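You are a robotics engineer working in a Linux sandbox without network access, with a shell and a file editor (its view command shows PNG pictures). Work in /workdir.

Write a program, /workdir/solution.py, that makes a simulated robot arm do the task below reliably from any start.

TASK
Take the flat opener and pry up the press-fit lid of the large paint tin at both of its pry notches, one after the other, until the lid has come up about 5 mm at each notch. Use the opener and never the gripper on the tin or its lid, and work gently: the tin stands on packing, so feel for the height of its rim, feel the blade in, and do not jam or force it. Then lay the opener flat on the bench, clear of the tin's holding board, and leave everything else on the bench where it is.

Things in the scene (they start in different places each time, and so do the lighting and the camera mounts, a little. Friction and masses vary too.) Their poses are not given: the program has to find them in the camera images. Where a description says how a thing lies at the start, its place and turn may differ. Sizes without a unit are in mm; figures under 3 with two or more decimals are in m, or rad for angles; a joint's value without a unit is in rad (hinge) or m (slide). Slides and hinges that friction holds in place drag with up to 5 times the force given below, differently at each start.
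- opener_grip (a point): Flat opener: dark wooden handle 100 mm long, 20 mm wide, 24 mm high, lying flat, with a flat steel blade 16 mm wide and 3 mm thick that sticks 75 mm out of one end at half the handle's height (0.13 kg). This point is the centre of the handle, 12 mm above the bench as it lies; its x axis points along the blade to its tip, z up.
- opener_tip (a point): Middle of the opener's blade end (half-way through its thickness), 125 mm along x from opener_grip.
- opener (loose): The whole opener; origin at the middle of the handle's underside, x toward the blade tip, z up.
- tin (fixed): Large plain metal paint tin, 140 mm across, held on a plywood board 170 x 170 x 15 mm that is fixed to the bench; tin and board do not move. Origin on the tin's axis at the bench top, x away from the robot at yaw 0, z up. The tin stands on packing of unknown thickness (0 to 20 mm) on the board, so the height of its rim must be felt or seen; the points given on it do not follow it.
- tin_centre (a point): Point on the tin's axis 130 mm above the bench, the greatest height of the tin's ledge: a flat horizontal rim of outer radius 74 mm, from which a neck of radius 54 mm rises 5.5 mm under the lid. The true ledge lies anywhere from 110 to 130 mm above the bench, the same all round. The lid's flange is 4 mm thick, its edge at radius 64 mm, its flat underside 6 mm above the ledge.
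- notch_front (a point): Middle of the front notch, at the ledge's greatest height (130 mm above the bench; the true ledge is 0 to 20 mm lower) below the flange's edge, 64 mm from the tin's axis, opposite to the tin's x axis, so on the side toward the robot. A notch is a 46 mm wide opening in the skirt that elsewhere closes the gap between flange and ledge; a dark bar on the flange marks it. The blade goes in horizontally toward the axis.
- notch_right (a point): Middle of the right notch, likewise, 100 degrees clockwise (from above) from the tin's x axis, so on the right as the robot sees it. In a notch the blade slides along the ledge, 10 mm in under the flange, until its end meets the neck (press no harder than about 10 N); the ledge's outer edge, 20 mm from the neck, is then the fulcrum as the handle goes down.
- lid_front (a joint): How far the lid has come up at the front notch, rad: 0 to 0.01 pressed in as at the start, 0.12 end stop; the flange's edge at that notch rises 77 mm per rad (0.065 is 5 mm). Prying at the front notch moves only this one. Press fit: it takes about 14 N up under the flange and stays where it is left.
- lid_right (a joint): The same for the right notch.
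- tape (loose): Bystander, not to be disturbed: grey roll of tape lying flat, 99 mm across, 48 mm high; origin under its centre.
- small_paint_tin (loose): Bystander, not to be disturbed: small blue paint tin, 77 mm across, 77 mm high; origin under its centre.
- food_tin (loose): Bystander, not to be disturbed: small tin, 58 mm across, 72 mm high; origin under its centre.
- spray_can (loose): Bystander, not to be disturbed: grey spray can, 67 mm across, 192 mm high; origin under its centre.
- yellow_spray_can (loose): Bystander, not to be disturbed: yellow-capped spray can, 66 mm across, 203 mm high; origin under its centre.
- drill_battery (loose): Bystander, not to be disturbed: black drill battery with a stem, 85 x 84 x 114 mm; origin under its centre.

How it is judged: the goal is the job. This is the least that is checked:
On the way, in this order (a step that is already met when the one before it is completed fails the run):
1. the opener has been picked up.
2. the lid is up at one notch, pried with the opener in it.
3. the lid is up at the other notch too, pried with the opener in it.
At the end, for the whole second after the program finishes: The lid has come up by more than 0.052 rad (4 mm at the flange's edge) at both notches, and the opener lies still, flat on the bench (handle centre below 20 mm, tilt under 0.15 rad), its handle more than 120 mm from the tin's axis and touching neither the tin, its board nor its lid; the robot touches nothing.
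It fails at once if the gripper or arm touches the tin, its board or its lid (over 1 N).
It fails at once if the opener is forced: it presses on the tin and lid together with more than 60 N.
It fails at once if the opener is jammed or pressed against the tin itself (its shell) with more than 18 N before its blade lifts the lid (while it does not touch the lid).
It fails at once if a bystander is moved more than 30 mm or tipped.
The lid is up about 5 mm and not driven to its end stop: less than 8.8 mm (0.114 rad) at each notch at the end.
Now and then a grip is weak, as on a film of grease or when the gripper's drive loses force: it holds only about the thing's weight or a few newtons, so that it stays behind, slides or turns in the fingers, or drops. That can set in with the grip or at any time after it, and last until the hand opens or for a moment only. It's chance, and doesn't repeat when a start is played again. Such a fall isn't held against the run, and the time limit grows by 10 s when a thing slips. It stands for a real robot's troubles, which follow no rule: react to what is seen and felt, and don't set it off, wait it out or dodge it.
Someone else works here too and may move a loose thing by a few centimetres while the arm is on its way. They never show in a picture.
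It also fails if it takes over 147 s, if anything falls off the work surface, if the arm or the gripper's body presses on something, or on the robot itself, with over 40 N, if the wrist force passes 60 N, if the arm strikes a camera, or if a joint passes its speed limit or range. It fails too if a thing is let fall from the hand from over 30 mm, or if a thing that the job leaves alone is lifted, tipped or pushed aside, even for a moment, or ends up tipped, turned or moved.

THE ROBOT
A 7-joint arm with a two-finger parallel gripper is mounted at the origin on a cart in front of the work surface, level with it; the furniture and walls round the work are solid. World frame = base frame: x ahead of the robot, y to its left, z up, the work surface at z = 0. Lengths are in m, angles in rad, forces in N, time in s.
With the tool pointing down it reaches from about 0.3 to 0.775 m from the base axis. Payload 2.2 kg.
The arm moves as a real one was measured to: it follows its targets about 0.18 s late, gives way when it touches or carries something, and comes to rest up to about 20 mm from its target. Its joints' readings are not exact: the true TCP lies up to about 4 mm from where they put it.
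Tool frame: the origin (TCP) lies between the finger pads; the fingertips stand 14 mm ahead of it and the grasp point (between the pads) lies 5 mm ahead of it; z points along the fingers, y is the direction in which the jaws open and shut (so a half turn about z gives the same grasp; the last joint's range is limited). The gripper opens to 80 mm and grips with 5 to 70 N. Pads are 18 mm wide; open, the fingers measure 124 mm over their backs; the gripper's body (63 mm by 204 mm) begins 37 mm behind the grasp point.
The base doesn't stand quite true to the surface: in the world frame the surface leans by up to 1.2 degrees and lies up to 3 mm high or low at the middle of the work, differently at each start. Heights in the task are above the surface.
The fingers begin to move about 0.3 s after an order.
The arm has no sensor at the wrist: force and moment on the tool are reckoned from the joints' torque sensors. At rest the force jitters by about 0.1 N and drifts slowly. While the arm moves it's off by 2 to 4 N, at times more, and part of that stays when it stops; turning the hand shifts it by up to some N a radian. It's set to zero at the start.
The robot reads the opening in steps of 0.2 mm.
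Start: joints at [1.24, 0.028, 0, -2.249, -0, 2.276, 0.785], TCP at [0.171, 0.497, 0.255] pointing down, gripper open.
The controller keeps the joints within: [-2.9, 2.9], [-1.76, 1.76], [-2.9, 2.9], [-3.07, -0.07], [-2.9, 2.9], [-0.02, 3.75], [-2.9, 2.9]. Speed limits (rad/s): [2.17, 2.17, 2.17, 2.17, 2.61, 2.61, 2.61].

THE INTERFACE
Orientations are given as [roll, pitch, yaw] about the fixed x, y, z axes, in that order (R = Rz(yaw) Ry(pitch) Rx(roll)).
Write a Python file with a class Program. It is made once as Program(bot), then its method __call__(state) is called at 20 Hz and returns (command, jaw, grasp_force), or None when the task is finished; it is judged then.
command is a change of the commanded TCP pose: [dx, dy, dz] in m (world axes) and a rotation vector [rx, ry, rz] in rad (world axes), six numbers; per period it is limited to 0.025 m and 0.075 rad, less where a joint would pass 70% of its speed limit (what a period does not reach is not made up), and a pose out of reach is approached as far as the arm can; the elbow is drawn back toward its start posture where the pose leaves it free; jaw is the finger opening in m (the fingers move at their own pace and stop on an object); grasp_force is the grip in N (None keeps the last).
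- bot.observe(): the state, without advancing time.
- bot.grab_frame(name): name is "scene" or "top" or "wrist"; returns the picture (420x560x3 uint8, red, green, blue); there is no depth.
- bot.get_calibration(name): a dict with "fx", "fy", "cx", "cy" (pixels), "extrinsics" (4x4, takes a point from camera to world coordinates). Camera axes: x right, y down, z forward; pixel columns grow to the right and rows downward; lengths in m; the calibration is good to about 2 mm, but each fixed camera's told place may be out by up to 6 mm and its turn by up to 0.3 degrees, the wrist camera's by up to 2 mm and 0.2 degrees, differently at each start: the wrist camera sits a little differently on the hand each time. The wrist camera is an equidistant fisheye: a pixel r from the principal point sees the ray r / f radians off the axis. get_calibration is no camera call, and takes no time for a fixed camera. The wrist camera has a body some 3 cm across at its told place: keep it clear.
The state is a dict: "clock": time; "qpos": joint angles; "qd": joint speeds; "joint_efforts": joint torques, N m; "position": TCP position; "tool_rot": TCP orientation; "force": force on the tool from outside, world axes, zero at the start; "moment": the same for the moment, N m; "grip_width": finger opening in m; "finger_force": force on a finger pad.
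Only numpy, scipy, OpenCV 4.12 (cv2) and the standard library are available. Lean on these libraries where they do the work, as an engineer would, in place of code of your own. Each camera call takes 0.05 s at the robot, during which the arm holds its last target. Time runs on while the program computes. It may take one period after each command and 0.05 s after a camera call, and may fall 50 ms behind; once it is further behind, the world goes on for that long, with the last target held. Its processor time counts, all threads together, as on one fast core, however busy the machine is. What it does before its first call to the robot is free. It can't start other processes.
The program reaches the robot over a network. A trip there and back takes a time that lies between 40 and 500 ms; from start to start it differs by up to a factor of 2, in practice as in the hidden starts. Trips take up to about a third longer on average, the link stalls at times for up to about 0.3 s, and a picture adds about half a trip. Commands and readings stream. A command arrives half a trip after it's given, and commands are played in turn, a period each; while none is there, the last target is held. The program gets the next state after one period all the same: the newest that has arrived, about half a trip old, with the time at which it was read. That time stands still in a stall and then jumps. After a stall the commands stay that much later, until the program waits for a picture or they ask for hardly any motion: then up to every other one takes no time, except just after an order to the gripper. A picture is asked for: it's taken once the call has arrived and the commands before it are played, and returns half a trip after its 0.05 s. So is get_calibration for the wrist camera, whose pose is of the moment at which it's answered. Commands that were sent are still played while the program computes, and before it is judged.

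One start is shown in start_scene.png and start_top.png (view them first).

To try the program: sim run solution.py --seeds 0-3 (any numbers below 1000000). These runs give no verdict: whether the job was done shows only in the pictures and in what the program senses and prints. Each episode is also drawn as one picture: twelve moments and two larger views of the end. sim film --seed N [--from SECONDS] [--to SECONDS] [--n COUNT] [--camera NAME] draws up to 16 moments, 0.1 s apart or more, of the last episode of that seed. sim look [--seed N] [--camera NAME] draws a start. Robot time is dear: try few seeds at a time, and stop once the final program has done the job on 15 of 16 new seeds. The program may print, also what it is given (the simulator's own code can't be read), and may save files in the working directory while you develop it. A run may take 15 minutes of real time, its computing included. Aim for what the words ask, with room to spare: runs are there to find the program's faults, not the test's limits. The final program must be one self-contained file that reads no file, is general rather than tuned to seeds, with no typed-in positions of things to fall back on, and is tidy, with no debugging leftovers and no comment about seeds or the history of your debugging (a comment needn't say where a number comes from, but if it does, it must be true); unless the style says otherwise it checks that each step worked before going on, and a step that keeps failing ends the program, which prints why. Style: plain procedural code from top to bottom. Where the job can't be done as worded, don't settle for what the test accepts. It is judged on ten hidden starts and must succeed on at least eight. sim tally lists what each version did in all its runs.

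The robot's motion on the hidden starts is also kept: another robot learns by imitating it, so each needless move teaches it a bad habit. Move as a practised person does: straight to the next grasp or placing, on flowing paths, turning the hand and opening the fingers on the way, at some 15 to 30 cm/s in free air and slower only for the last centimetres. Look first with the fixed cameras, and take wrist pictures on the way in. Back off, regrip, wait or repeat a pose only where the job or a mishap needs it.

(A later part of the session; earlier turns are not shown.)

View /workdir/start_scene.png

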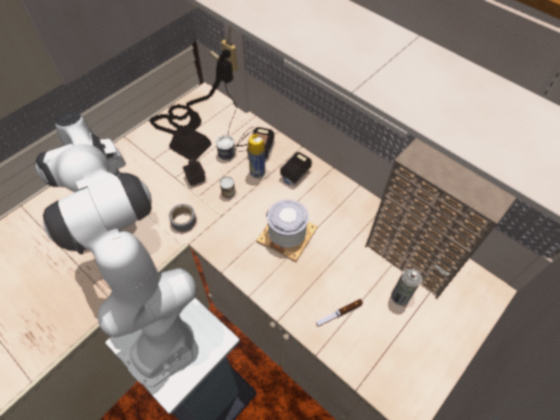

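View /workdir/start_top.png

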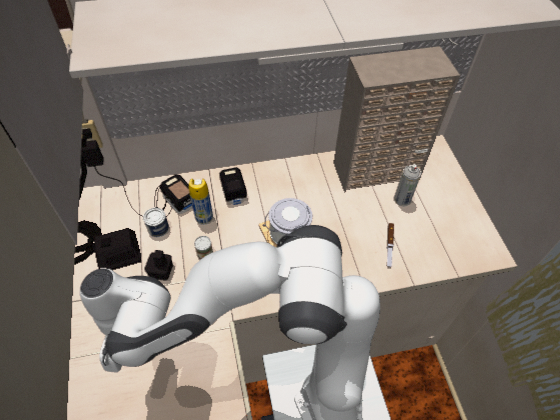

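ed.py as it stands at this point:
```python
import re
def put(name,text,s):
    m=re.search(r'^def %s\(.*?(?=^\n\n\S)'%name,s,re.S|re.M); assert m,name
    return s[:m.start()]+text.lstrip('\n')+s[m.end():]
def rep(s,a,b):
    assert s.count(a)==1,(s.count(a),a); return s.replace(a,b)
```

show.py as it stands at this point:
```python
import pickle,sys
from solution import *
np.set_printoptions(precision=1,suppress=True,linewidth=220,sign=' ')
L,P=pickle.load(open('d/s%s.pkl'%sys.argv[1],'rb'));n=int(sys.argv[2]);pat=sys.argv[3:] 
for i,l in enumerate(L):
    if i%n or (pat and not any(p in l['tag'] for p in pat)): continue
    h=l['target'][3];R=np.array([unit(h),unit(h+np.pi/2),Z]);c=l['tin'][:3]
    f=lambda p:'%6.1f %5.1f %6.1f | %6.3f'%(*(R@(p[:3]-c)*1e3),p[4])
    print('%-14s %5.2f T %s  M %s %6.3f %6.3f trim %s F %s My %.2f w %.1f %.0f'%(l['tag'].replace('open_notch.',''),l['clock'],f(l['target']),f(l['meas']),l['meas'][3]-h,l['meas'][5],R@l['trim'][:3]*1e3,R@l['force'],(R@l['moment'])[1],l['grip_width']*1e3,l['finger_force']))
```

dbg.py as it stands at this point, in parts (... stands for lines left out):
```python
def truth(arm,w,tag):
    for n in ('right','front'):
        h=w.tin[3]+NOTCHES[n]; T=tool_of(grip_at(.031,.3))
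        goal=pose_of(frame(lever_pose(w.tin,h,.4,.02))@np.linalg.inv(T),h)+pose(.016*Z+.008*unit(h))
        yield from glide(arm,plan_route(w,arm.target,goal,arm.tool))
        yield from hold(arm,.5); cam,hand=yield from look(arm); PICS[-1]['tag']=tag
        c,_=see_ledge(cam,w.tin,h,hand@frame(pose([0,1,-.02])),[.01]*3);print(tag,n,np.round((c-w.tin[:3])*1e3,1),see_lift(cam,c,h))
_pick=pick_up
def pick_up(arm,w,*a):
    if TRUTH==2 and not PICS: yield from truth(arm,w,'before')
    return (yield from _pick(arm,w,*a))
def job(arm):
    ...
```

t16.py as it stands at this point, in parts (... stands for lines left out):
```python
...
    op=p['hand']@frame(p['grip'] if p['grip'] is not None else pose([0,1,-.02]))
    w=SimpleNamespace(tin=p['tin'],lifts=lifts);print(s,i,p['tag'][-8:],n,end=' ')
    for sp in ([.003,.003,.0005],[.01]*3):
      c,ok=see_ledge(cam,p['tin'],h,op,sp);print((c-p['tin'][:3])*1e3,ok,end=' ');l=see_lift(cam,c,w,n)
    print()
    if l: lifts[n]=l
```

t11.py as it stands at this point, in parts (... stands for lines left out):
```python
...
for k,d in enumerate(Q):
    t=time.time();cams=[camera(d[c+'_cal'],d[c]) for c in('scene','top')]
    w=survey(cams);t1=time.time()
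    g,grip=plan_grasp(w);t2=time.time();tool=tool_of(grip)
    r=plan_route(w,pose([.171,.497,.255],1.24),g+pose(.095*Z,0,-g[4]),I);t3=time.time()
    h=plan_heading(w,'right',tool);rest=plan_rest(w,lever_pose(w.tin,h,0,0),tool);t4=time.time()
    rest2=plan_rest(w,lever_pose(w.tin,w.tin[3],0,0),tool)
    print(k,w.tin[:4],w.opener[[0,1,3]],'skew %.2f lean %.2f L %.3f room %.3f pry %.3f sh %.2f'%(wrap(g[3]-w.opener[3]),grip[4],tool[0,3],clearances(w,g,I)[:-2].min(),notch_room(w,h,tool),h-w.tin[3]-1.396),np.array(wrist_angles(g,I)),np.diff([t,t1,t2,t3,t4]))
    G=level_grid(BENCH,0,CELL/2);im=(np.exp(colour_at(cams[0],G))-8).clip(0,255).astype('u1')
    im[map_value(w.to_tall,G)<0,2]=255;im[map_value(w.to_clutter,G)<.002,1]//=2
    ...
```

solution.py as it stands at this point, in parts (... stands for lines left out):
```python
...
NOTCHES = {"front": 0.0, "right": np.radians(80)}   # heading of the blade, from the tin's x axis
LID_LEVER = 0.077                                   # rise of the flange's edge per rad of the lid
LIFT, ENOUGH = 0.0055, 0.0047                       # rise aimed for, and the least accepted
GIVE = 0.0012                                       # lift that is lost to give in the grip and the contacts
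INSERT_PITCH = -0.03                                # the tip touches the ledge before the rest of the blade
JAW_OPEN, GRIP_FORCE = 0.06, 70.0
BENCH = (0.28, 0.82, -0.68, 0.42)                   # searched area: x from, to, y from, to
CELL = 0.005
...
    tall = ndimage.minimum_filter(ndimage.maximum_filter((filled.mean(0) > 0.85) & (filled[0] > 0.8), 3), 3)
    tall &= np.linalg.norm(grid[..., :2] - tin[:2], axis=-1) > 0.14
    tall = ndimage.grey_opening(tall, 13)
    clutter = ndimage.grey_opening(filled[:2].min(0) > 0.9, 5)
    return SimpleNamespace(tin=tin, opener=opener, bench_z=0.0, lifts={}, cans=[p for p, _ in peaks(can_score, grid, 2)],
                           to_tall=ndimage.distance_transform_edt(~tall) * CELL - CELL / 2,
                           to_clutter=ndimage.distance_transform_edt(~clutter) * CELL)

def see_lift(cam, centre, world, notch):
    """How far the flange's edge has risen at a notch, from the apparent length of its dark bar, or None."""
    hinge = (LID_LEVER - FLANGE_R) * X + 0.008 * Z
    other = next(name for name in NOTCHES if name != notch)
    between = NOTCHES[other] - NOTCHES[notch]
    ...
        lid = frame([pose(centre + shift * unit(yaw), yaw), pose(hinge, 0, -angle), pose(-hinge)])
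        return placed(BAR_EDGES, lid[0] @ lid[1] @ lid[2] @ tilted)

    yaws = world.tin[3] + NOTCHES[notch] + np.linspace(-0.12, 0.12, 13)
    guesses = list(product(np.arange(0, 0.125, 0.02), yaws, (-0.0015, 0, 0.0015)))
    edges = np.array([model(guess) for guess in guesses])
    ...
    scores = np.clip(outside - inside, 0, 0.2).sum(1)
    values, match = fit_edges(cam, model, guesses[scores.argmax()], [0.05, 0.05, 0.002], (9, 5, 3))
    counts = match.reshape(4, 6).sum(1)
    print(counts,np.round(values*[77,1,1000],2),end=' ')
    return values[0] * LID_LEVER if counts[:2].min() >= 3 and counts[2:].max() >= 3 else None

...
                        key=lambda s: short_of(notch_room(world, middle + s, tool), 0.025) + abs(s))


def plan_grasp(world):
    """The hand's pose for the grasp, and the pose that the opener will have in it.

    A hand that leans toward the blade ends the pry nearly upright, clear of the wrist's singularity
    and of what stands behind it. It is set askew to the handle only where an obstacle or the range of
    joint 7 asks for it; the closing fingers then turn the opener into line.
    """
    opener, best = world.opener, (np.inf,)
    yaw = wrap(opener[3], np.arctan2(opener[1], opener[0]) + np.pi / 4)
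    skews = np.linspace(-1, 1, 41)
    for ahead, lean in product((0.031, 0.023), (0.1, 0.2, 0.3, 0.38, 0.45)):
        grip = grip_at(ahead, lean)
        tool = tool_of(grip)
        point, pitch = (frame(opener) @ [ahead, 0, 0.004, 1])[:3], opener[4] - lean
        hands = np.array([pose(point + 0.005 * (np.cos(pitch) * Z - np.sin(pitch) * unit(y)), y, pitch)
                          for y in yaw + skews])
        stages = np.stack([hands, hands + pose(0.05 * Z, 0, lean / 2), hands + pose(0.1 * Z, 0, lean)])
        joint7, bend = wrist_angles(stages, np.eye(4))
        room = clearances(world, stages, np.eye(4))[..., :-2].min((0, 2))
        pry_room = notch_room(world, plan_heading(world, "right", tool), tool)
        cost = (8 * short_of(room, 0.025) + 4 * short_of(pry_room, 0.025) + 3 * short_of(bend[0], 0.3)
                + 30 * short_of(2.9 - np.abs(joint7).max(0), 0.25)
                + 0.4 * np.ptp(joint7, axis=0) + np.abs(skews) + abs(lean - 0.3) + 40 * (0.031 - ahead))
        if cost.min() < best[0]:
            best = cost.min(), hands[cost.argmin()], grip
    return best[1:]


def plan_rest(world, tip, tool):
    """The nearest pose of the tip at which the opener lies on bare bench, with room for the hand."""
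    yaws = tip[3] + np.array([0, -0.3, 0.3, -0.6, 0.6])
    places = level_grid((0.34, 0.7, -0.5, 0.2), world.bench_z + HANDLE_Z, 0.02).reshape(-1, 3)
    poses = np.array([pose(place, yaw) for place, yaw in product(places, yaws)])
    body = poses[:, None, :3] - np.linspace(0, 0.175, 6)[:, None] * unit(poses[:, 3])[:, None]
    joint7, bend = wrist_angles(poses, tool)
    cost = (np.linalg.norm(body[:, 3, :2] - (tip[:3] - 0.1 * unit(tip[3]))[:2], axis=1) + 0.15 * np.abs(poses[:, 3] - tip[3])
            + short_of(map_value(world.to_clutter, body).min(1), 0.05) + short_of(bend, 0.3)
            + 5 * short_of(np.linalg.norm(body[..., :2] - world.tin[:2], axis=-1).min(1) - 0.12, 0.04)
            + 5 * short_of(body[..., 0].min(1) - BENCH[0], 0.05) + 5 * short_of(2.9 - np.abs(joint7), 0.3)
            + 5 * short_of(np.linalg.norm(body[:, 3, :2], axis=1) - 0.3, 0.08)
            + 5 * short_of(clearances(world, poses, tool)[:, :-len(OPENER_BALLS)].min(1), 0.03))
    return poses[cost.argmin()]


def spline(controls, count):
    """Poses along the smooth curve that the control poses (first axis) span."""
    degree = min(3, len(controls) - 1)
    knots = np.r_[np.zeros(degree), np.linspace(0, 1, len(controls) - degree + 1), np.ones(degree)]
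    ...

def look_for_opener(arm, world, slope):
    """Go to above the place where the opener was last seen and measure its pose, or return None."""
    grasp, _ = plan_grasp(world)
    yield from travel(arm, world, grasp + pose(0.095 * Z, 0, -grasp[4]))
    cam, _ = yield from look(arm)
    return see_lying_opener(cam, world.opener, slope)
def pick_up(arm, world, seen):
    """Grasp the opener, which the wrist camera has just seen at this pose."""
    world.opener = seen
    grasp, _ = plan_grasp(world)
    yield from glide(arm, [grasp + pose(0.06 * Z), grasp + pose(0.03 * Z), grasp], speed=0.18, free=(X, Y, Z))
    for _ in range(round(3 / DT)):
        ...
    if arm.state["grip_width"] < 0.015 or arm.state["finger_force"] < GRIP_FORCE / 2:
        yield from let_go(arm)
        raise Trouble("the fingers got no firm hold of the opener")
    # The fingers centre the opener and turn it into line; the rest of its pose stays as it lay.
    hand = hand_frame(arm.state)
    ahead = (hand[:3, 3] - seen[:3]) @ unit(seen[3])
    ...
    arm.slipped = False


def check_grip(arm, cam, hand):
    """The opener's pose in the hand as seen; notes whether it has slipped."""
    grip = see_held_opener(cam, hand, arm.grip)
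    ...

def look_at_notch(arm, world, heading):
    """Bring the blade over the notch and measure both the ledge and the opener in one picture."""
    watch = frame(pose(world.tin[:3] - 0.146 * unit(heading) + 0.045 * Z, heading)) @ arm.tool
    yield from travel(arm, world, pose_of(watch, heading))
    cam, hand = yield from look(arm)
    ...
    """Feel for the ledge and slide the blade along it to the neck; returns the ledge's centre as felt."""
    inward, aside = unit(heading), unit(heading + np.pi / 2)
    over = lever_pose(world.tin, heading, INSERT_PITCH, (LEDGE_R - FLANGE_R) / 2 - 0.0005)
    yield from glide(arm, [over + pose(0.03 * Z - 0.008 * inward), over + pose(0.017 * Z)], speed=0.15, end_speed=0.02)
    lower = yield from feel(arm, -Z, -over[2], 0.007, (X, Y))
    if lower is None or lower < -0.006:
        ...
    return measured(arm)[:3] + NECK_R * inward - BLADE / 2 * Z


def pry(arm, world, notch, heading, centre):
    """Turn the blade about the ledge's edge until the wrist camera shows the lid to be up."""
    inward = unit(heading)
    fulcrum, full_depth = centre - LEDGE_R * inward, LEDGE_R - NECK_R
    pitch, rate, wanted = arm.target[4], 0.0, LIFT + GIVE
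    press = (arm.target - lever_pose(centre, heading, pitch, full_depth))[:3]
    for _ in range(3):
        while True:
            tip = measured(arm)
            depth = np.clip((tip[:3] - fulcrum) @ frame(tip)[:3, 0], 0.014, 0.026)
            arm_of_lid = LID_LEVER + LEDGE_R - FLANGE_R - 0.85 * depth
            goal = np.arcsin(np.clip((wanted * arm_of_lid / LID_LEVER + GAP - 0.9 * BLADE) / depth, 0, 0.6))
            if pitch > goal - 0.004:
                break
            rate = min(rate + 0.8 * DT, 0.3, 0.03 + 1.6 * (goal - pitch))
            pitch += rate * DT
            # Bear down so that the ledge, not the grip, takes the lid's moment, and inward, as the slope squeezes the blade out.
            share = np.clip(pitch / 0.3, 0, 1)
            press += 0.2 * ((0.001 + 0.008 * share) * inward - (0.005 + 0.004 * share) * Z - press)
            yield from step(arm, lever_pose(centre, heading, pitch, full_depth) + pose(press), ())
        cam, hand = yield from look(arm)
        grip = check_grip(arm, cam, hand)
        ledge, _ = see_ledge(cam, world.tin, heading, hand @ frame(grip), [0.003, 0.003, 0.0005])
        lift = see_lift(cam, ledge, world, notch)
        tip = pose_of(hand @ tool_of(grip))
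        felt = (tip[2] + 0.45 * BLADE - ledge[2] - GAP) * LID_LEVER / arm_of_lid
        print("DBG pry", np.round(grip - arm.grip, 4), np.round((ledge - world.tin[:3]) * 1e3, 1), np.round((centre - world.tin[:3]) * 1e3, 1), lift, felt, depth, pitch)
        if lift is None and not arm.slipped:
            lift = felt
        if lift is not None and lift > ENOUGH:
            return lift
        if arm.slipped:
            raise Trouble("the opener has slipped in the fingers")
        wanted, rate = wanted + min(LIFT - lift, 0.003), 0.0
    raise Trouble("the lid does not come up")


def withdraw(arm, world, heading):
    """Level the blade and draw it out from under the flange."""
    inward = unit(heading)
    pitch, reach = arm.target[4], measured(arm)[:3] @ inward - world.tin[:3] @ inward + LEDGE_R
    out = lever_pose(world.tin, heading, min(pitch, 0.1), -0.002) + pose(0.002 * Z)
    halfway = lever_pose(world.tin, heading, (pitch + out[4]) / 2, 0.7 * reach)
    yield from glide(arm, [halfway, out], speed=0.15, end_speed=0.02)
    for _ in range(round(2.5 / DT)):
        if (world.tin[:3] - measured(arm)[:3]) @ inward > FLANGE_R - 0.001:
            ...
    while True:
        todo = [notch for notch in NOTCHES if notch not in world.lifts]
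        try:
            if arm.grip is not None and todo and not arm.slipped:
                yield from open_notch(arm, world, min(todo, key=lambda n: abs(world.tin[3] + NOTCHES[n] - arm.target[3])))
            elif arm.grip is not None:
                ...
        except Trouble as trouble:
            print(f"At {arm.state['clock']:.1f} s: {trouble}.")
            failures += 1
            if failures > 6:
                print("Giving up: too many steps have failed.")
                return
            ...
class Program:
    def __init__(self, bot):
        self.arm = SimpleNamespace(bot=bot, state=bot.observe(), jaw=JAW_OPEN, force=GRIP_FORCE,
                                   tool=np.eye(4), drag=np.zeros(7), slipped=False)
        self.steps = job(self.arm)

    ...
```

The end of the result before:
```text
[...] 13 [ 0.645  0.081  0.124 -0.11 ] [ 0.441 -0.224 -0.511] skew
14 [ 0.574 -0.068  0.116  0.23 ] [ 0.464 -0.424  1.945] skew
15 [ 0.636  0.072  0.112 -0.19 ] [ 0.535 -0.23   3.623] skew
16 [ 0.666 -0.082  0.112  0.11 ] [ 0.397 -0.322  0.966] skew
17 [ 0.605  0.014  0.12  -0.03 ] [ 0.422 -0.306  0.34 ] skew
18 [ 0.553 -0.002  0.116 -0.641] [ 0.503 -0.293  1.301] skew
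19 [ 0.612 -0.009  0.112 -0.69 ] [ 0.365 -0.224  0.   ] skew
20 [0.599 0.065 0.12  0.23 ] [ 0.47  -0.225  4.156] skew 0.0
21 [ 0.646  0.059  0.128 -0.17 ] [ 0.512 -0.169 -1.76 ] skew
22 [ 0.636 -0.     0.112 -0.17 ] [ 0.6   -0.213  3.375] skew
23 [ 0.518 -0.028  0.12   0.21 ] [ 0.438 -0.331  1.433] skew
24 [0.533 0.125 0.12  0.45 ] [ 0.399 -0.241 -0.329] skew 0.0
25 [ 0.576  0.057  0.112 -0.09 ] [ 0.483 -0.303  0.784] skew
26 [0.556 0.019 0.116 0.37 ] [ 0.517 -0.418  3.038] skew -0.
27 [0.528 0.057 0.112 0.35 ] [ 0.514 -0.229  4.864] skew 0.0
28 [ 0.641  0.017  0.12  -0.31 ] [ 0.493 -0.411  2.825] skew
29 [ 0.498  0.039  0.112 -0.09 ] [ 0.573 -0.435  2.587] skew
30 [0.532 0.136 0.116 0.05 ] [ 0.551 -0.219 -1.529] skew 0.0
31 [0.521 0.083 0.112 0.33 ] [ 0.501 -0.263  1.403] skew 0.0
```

```bash
cd /workdir; python3 - <<'E'
from ed import *
s=open('solution.py').read()
a=s.index("    hinge = (LID_LEVER - FLANGE_R) * X");b=s.index("    yaws = world.tin[3] + NOTCHES[notch] + np.linspace(-0.12")
s=s[:a]+'''    # At each notch the lid tips about the line from the other notch to the far side of the flange.
    other = next(name for name in NOTCHES if name != notch)
    between = NOTCHES[other] - NOTCHES[notch]
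    far = FLANGE_R * unit(between / 2)
    axes = np.array([-FLANGE_R * unit(between) - far, far + FLANGE_R * X]) * np.sign(between)
    axes /= np.linalg.norm(axes, axis=1, keepdims=True)
    far[2] = GAP

    def model(values):
        angle, yaw, shift = values
        lid = np.eye(4)
        lid[:3, :3] = Rotation.from_rotvec([angle, world.lifts.get(other, 0) / LID_LEVER] @ -axes).as_matrix()
        lid[:3, 3] = far - lid[:3, :3] @ far + shift * X
        return placed(BAR_EDGES, frame(pose(centre, yaw)) @ lid)

'''+s[b:]
s=rep(s,"    print(counts,","    if 0: print(counts,") if 0 else s
s=put('plan_grasp','''
def plan_grasp(world):
    """The hand's pose for the grasp, and how far ahead of the handle's centre it holds.

    A hand that leans toward the blade ends the pry nearly upright, clear of the wrist's singularity
    and of what stands behind it. Where an obstacle or the range of joint 7 rules out a good grasp, a
    makeshift one, askew or at the handle's tail, serves to lay the opener in a better place first.
    """
    opener, best = world.opener, (np.inf,)
    yaw = wrap(opener[3], np.arctan2(opener[1], opener[0]) + np.pi / 4)
    skews = np.r_[np.linspace(-0.7, 0.7, 29), -0.03, 0.03]
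    for ahead, lean in [*product([HOLD_AHEAD], (0.05, 0.12, 0.2, 0.3, 0.38, 0.45)), (0.0, 0.0), (-0.035, 0.0)]:
        tool = tool_of(grip_at(ahead, lean))
        point, pitch = (frame(opener) @ [ahead, 0, 0.004, 1])[:3], opener[4] - lean
        hands = np.array([pose(point + 0.005 * (np.cos(pitch) * Z - np.sin(pitch) * unit(y)), y, pitch)
                          for y in yaw + skews])
        stages = np.stack([hands, hands + pose(0.05 * Z, 0, lean / 2), hands + pose(0.1 * Z, 0, lean)])
        joint7, bend = wrist_angles(stages, np.eye(4))
        room = clearances(world, stages, np.eye(4))[..., :-2].min((0, 2))
        pry_cost = 4 * short_of(notch_room(world, plan_heading(world, "right", tool), tool), 0.025) + abs(lean - 0.3)
        makeshift = (np.abs(skews) > 0.04) | (ahead < HOLD_AHEAD)
        cost = (8 * short_of(room, 0.025) + 3 * short_of(bend[0], 0.3) + 8 * short_of(2.9 - np.abs(joint7).max(0), 0.15)
                + 0.4 * np.ptp(joint7, axis=0) + np.abs(skews) + np.where(makeshift, 2 + lean, pry_cost))
        if cost.min() < best[0]:
            best = cost.min(), hands[cost.argmin()], ahead
    return best[1:]
''',s)
s=rep(s,"JAW_OPEN, GRIP_FORCE =","HOLD_AHEAD = 0.033                                  # from here the wrist camera sees the blade's tip\nJAW_OPEN, GRIP_FORCE =")
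s=put('plan_rest','''
def plan_rest(world, tip, tool):
    """The nearest pose of the tip at which the opener lies on bare bench, with room for the hand then and later."""
    places = level_grid((0.34, 0.7, -0.5, 0.2), world.bench_z + HANDLE_Z, 0.025).reshape(-1, 3)
    poses = np.array([pose(place, tip[3] + turn) for place, turn in product(places, np.linspace(-0.9, 0.9, 7))])
    outline = [*[(x, 0, 0, 1) for x in np.linspace(0, -0.175, 6)], *[(-0.08, y, 0, 1) for y in (-0.08, -0.04, 0.04, 0.08)]]
    points = np.swapaxes(frame(poses) @ np.transpose(outline), 1, 2)[..., :3]
    body, middle = points[:, :6], points[:, 3, :2]
    cost = (np.linalg.norm(middle - (tip[:3] - 0.105 * unit(tip[3]))[:2], axis=1) + 0.15 * np.abs(poses[:, 3] - tip[3])
            + short_of(map_value(world.to_clutter, points).min(1), 0.06)
            + 5 * short_of(np.linalg.norm(body[..., :2] - world.tin[:2], axis=-1).min(1) - 0.12, 0.04)
            + 5 * short_of(body[..., 0].min(1) - BENCH[0], 0.05) + 5 * short_of(np.linalg.norm(middle, axis=1) - 0.3, 0.08))
    for holder in (tool, tool_of(grip_at(HOLD_AHEAD, 0.05))):
        joint7, bend = wrist_angles(poses, holder)
        cost += (short_of(bend, 0.3) + 5 * short_of(2.9 - np.abs(joint7), 0.4)
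                 + 5 * short_of(clearances(world, poses, holder)[:, :-len(OPENER_BALLS)].min(1), 0.03))
    return poses[cost.argmin()]
''',s)
s=rep(s,"    clutter = ndimage.grey_opening(filled[:2].min(0) > 0.9, 5)\n",'''    clutter = ndimage.grey_opening(filled[0] > 0.9, 3)
    along = np.clip((grid - opener[:3]) @ unit(opener[3]), -0.05, TIP)
    clutter &= np.linalg.norm(grid - opener[:3] - along[..., None] * unit(opener[3]), axis=-1) > 0.045
    clutter &= np.linalg.norm(grid[..., :2] - tin[:2], axis=-1) > 0.14
''')
s=rep(s,'''    grasp, _ = plan_grasp(world)
    yield from glide(arm, [grasp''','''    grasp, ahead = plan_grasp(world)
    yield from glide(arm, [grasp''')
a=s.index("    # The fingers centre the opener and turn");b=s.index("def check_grip")
s=s[:a]+'''    # The fingers centre the opener; their opening tells how far it has stayed askew between them.
    hand, skew = hand_frame(arm.state), wrap(seen[3] - grasp[3])
    yaw = grasp[3] + np.sign(skew) * np.clip((arm.state["grip_width"] - 0.0195) / 0.018, 0, abs(skew))
    lying = pose(seen[:3] + ((hand[:3, 3] - seen[:3]) @ unit(seen[3])) * (unit(seen[3]) - unit(yaw)), yaw, seen[4])
    rebase(arm, pose_of(np.linalg.inv(hand) @ frame(lying)) * [1, 0, 1, 1, 1, 0])
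    arm.slipped, arm.makeshift = False, ahead < HOLD_AHEAD or arm.state["grip_width"] > 0.0204


'''+s[b:]
s=rep(s,"and todo and not arm.slipped:","and todo and not (arm.slipped or arm.makeshift):")
s=rep(s,"slipped=False)","slipped=False, makeshift=False)")
s=rep(s,"world.tin[:3] - 0.146 * unit(heading)","world.tin[:3] - (0.059 + arm.tool[0, 3]) * unit(heading)")
s=rep(s,"0.03 * Z - 0.008 * inward","0.03 * Z - 0.011 * inward")
s=put('pry','''
def pry(arm, world, notch, heading, centre):
    """Turn the blade about the ledge's edge until the wrist camera shows the lid to be up; returns the lift."""
    inward = unit(heading)
    fulcrum, full_depth = centre - LEDGE_R * inward, LEDGE_R - NECK_R
    pitch, wanted, extra = arm.target[4], LIFT + GIVE, 0.0
    press = (arm.target - lever_pose(centre, heading, pitch, full_depth))[:3]
    for _ in range(3):
        rate = 0.0
        while True:
            tip = measured(arm)
            depth = np.clip((tip[:3] - fulcrum) @ frame(tip)[:3, 0], 0.014, 0.027)
            goal = np.arcsin(np.clip((TIP_SHARE * wanted + GAP - 0.9 * BLADE) / depth, 0, 0.56))
            if pitch > goal - 0.004:
                break
            rate = min(rate + 0.8 * DT, 0.28, 0.025 + 1.3 * (goal - pitch))
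            pitch += rate * DT
            # The target leads the tip: down, so that the ledge and not the grip takes the lid's moment, and
            # inward, since the sloping blade is squeezed out of the notch. The arm gives about 2 mm per N.
            if tip[4] > 0.2:
                extra = np.clip(extra + 4 * DT * (0.0215 - depth), 0, 0.012)
            lead = (np.interp(pitch, (0.12, 0.37), (0.002, 0.018)) + extra) * inward - np.interp(pitch, (0, 0.3), (0.005, 0.008)) * Z
            press += 0.25 * (lead - press)
            yield from step(arm, lever_pose(centre, heading, pitch, full_depth) + pose(press), ())
        cam, hand = yield from look(arm)
        grip = check_grip(arm, cam, hand)
        ledge, _ = see_ledge(cam, world.tin, heading, hand @ frame(grip), [0.003, 0.003, 0.0005])
        lift = see_lift(cam, ledge, world, notch)
        tip = measured(arm)
        felt = (tip[2] + 0.45 * BLADE - centre[2] - GAP) / TIP_SHARE - GIVE
        print("DBG", notch, np.round((grip - arm.grip)[[0, 2, 4]] * 1e3, 1), np.round((ledge - world.tin[:3]) * 1e3, 1), np.round((centre - world.tin[:3]) @ inward * 1e3, 1), 'lift', lift and round(lift * 1e3, 1), 'felt %.1f depth %.1f pitch %.2f extra %.1f' % (felt * 1e3, (tip[:3] - fulcrum) @ frame(tip)[:3, 0] * 1e3, tip[4], extra * 1e3))
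        if lift is None and not arm.slipped:
            lift = felt
        if lift is not None and lift > ENOUGH:
            return lift
        if arm.slipped:
            raise Trouble("the opener has slipped in the fingers")
        wanted = (depth * np.sin(pitch) + 0.9 * BLADE - GAP) / TIP_SHARE + min(LIFT - lift, 0.003)
        extra = min(extra + 0.004, 0.016)
    raise Trouble("the lid does not come up")
''',s)
s=s.replace("extra + 4 * DT * (0.0215 - depth), 0, 0.012)","extra + 4 * DT * (0.0215 - depth), 0, 0.016)")
s=rep(s,"GIVE = 0.0012 ","TIP_SHARE = 0.88                                    # rise of the blade's tip per rise of the flange's edge\nGIVE = 0.0012 ")
s=rep(s,'''    halfway = lever_pose(world.tin, heading, (pitch + out[4]) / 2, 0.7 * reach)
    yield from glide(arm, [halfway, out],''','''    eased = lever_pose(world.tin, heading, pitch, reach)
    halfway = lever_pose(world.tin, heading, (pitch + out[4]) / 2, 0.5 * reach)
    yield from glide(arm, [eased, halfway, out],''')
s=rep(s,"failures > 6","failures > 4")
open('solution.py','w').write(s)
s=open('dbg.py').read()
s=s.replace("see_lift(cam,c,h)","see_lift(cam,c,w,n)").replace("if TRUTH==2 and not PICS:","if 0:").replace("    if TRUTH:","    if TRUTH and arm.grip is None:").replace("+pose(.016*Z+.008*unit(h))","+pose(.016*Z+.014*unit(h))")
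open('dbg.py','w').write(s)
s=open('t11.py').read()
s=s.replace("g,grip=plan_grasp(w);","g,ah=plan_grasp(w);grip=grip_at(ah,-g[4]);").replace("print(k,w.tin[:4],","print(k,ah,")
open('t11.py','w').write(s)
E
python3 t16.py 1 4 5; python3 t11.py; python3 show.py 5 4 | awk '{gsub(/[][]/," ")} {n=NF; if (($(n-5))^2>100) print}' | head -20
```

View /workdir/z.png

```text
1 2 pry.look front [-0.8  2.6  0.1] True [6 5 3 6] [ 5.3 -0.3  0.2] [-0.8  2.6  0.1] True [6 5 3 6] [ 5.3 -0.3  0.2] 
1 5 pry.look right [-0.6  2.3  0.2] True [6 5 5 6] [3.3 1.1 0.1] [-0.6  2.3  0.4] True [6 5 6 6] [3.1 1.1 0.1] 
1 7 after right [-0.9  1.9  0. ] True [6 5 6 6] [3.4 1.1 0.1] [-0.9  1.9  0. ] True [6 5 6 6] [3.4 1.1 0.1] 
1 8 after front [-3.7  2.5  1.7] True [6 5 6 6] [ 5.4 -0.3  0. ] [-3.7  2.5  1.9] True [6 5 6 6] [ 5.2 -0.3 -0. ] 
4 2 pry.look front [-0.7  1.6 -0.8] True [6 5 5 5] [ 4.1 -0.5 -0.1] [-0.7  1.7 -1. ] True [6 5 5 5] [ 4.3 -0.5  0. ] 
4 3 pry.look front [-0.9  2.4 -0.9] True [6 6 3 6] [ 5.1 -0.5  0.3] [-1.   2.4 -1.2] True [6 6 3 6] [ 5.5 -0.5  0.2] 
4 5 pry.look right [-0.3  2.6  0.5] True [6 6 1 6] [3.8 0.9 0.2] [-0.3  2.6  0.7] True [6 6 1 6] [3.5 0.9 0.2] 
4 7 after right [-0.7  2.2  0.3] True [6 6 6 6] [4.  0.9 0.1] [-0.7  2.2  0.3] True [6 6 6 6] [3.9 0.9 0.1] 
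4 8 after front [-4.9  1.2  2. ] True [6 6 6 6] [ 5.5 -0.5 -0.2] [-4.8  1.2  2.3] True [6 6 6 6] [ 5.2 -0.5 -0.2] 
5 2 pry.look right [0.1 0.3 0.4] False [2 6 2 3] [-1.7  1.4  1.1] [ 0.8 -0.6  3.7] False [2 1 2 6] [-2.2  1.3 -0.4] 
5 4 pry.look front [-1.5  4.9  0.6] False [6 6 5 5] [ 3.8 -0.1  0.1] [-3.2  0.7 11.7] False [0 0 0 0] [ 6.2 -0.2  1.5] 
5 5 pry.look front [-1.2  5.7  0.8] False [6 6 4 5] [ 4.5 -0.1  0.1] [ 1.3 11.7 11.2] False [1 0 0 1] [ 2.3 -0.2 -1.8] 
5 20 after right [ 3.6  5.6 -2.3] True [5 6 4 6] [ 2.1  1.3 -0.5] [ 3.5  5.6 -2.7] True [6 6 3 6] [ 2.6  1.3 -0.5] 
5 21 after front [-0.2  2.5  0.2] True [5 6 6 5] [ 5.3 -0.1 -0.3] [-0.2  2.5  0.3] True [5 6 6 5] [ 5.2 -0.1 -0.3] 
0 0.033 [ 0.495 -0.421  2.766] skew 0.00 lean 0.05 L 0.092 room 0.047 pry 0.177 sh 0.00 [-2.739  0.445] [0.192 0.018 0.013 0.033]
1 0.033 [ 0.59  -0.258 -1.563] skew 0.00 lean 0.20 L 0.091 room 0.023 pry 0.133 sh 0.00 [1.678 0.777] [0.172 0.015 0.012 0.032]
2 0.033 [ 0.469 -0.229 -0.917] skew 0.00 lean 0.30 L 0.089 room 0.043 pry 0.019 sh -0.12 [1.077 0.813] [0.169 0.015 0.012 0.032]
3 0.033 [ 0.535 -0.332  1.791] skew 0.00 lean 0.12 L 0.092 room 0.047 pry 0.075 sh 0.00 [-1.299  0.383] [0.177 0.015 0.013 0.032]
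4 0.033 [ 0.46  -0.259  1.908] skew 0.00 lean 0.05 L 0.092 room 0.045 pry 0.093 sh 0.00 [-1.461  0.243] [0.169 0.015 0.012 0.032]
5 0.033 [ 0.434 -0.487  2.097] skew 0.00 lean 0.12 L 0.092 room 0.047 pry 0.123 sh 0.00 [-2.072  0.338] [0.183 0.016 0.013 0.034]
6 0.033 [ 0.482 -0.237  1.165] skew 0.00 lean 0.30 L 0.089 room 0.044 pry 0.233 sh 0.00 [-0.164  0.502] [0.174 0.016 0.013 0.033]
7 0.033 [ 0.575 -0.234  4.147] skew 0.00 lean 0.30 L 0.089 room 0.034 pry 0.125 sh 0.00 [1.964 0.57 ] [0.19  0.017 0.014 0.036]
8 0.033 [ 0.615 -0.183  3.894] skew 0.03 lean 0.30 L 0.089 room 0.044 pry 0.133 sh 0.00 [2.205 0.451] [0.188 0.016 0.013 0.035]
9 0.033 [ 0.597 -0.272 -1.74 ] skew 0.00 lean 0.05 L 0.092 room 0.027 pry 0.095 sh 0.00 [1.98 0.65] [0.197 0.016 0.013 0.035]
10 0.033 [ 0.435 -0.404 -0.247] skew 0.00 lean 0.20 L 0.091 room 0.025 pry 0.199 sh 0.00 [0.412 0.815] [0.178 0.016 0.013 0.034]
11 0.033 [ 0.47  -0.339  2.176] skew 0.00 lean 0.05 L 0.092 room 0.047 pry 0.134 sh 0.00 [-1.942  0.307] [0.183 0.016 0.013 0.033]
12 0.033 [ 0.456 -0.315  2.276] skew -0.00 lean 0.05 L 0.092 room 0.047 pry 0.088 sh 0.00 [-2.029  0.255] [0.177 0.016 0.013 0.034]
13 0.033 [ 0.441 -0.224 -0.511] skew 0.00 lean 0.30 L 0.089 room 0.044 pry 0.152 sh 0.00 [0.81  0.794] [0.183 0.016 0.013 0.034]
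14 0.033 [ 0.464 -0.424  1.945] skew 0.00 lean 0.12 L 0.092 room 0.047 pry 0.037 sh 0.00 [-1.71   0.318] [0.172 0.016 0.013 0.032]
15 0.0 [ 0.535 -0.23   3.623] skew 0.30 lean -0.00 L 0.125 room 0.047 pry 0.110 sh 0.00 [2.74  0.445] [0.166 0.014 0.012 0.031]
16 0.033 [ 0.397 -0.322  0.966] skew 0.00 lean 0.45 L 0.085 room 0.039 pry 0.016 sh 0.06 [0.031 0.593] [0.179 0.015 0.012 0.031]
17 0.033 [ 0.422 -0.306  0.34 ] skew 0.00 lean 0.30 L 0.089 room 0.044 pry 0.096 sh 0.00 [0.196 0.7  ] [0.171 0.015 0.012 0.031]
18 0.033 [ 0.503 -0.293  1.301] skew 0.00 lean 0.30 L 0.089 room 0.044 pry 0.214 sh 0.00 [-0.358  0.478] [0.163 0.014 0.012 0.031]
19 0.033 [ 0.365 -0.224  0.   ] skew 0.00 lean 0.30 L 0.089 room 0.044 pry 0.161 sh 0.00 [0.499 0.63 ] [0.173 0.014 0.012 0.03 ]
20 0.033 [ 0.47  -0.225  4.156] skew 0.00 lean 0.30 L 0.089 room 0.044 pry 0.136 sh 0.00 [1.724 0.46 ] [0.163 0.014 0.012 0.03 ]
21 0.033 [ 0.512 -0.169 -1.76 ] skew 0.00 lean 0.30 L 0.089 room 0.044 pry 0.135 sh 0.00 [1.652 0.573] [0.159 0.014 0.012 0.03 ]
22 -0.035 [ 0.6   -0.213  3.375] skew -0.15 lean -0.00 L 0.160 room 0.024 pry 0.059 sh 0.00 [-2.752  0.624] [0.161 0.014 0.012 0.031]
23 0.033 [ 0.438 -0.331  1.433] skew 0.00 lean 0.05 L 0.092 room 0.047 pry 0.086 sh 0.00 [-1.109  0.321] [0.165 0.014 0.012 0.03 ]
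24 0.033 [ 0.399 -0.241 -0.329] skew 0.00 lean 0.30 L 0.089 room 0.044 pry 0.182 sh 0.00 [0.662 0.733] [0.16  0.014 0.012 0.03 ]
25 0.033 [ 0.483 -0.303  0.784] skew 0.00 lean 0.30 L 0.089 room 0.044 pry 0.155 sh 0.00 [-0.077  0.658] [0.171 0.014 0.012 0.031]
26 0.033 [ 0.517 -0.418  3.038] skew -0.25 lean 0.05 L 0.092 room 0.047 pry 0.055 sh 0.00 [-2.746  0.484] [0.161 0.014 0.012 0.031]
27 0.033 [ 0.514 -0.229  4.864] skew 0.00 lean 0.30 L 0.089 room 0.044 pry 0.159 sh 0.00 [1.437 0.766] [0.167 0.014 0.012 0.03 ]
28 0.033 [ 0.493 -0.411  2.825] skew -0.03 lean 0.05 L 0.092 room 0.047 pry 0.098 sh 0.00 [-2.765  0.431] [0.162 0.014 0.012 0.03 ]
29 -0.035 [ 0.573 -0.435  2.587] skew -0.40 lean -0.00 L 0.160 room -0.009 pry 0.132 sh 0.00 [-2.047  0.879] [0.168 0.014 0.012 0.03 ]
30 0.033 [ 0.551 -0.219 -1.529] skew 0.00 lean 0.30 L 0.089 room 0.041 pry 0.187 sh 0.00 [1.562 0.772] [0.157 0.014 0.011 0.029]
31 0.033 [ 0.501 -0.263  1.403] skew 0.00 lean 0.30 L 0.089 room 0.044 pry 0.183 sh 0.00 [-0.349  0.433] [0.156 0.014 0.012 0.03 ]
lay_down.feel  46.84 T -132.5 100.4 -118.7 |  0.000  M -134.3 101.1  -98.1 |  0.005  0.005  0.001 trim   0.   0.   1.7  F   1.3 -4.3 11.3  My -0.48 w 20.0 6
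lay_down.feel  47.06 T -132.5 100.4 -121.5 |  0.000  M -134.3 101.1  -98.1 |  0.005  0.005  0.001 trim   0.   0.   1.7  F   1.2 -4.4 11.5  My -0.46 w 20.0 6
lay_down.feel  47.27 T -132.5 100.4 -124.3 |  0.000  M -134.2 101.1  -98.2 |  0.005  0.004  0.002 trim   0.   0.   1.7  F   1.1 -4.4 12.9  My -0.40 w 20.0 6
lay_down.feel  47.45 T -132.5 100.4 -127.1 |  0.000  M -133.7 101.0  -99.3 |  0.007  0.003  0.003 trim   0.   0.   1.7  F   2.3 -3.6 11.8  My -0.70 w 20.0 6
lay_down.feel  47.67 T -132.5 100.4 -129.9 |  0.000  M -132.7 101.0 -102.6 |  0.008  0.001  0.004 trim   0.   0.   1.7  F   3.2 -2.8 12.8  My -0.79 w 20.0 6
lay_down.let_go 47.78 T -228.2  97.0 -114.0 | -0.100  M -228.1  97.5  -94.7 | -0.093  0.001  0.003 trim   0.1  0.4  2.1  F   1.1 -3.9 19.5  My -0.15 w 20.0 10
lay_down.let_go 48.07 T -228.2  97.0 -104.8 | -0.100  M -228.1  97.5  -94.8 | -0.093  0.001  0.003 trim   0.   0.3  2.1  F   1.3 -4.  18.4  My -0.26 w 20.0 10
lay_down.let_go 48.27 T -228.2  97.0 -100.0 | -0.100  M -228.1  97.5  -94.8 | -0.094  0.001  0.004 trim   0.   0.3  2.1  F   1.1 -3.9 19.1  My -0.20 w 20.0 10
lay_down.let_go 48.46 T -228.2  97.0  -97.5 | -0.100  M -228.1  97.5  -94.8 | -0.094  0.000  0.004 trim   0.   0.2  2.1  F   1.3 -4.1 19.2  My -0.24 w 20.0 10
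```

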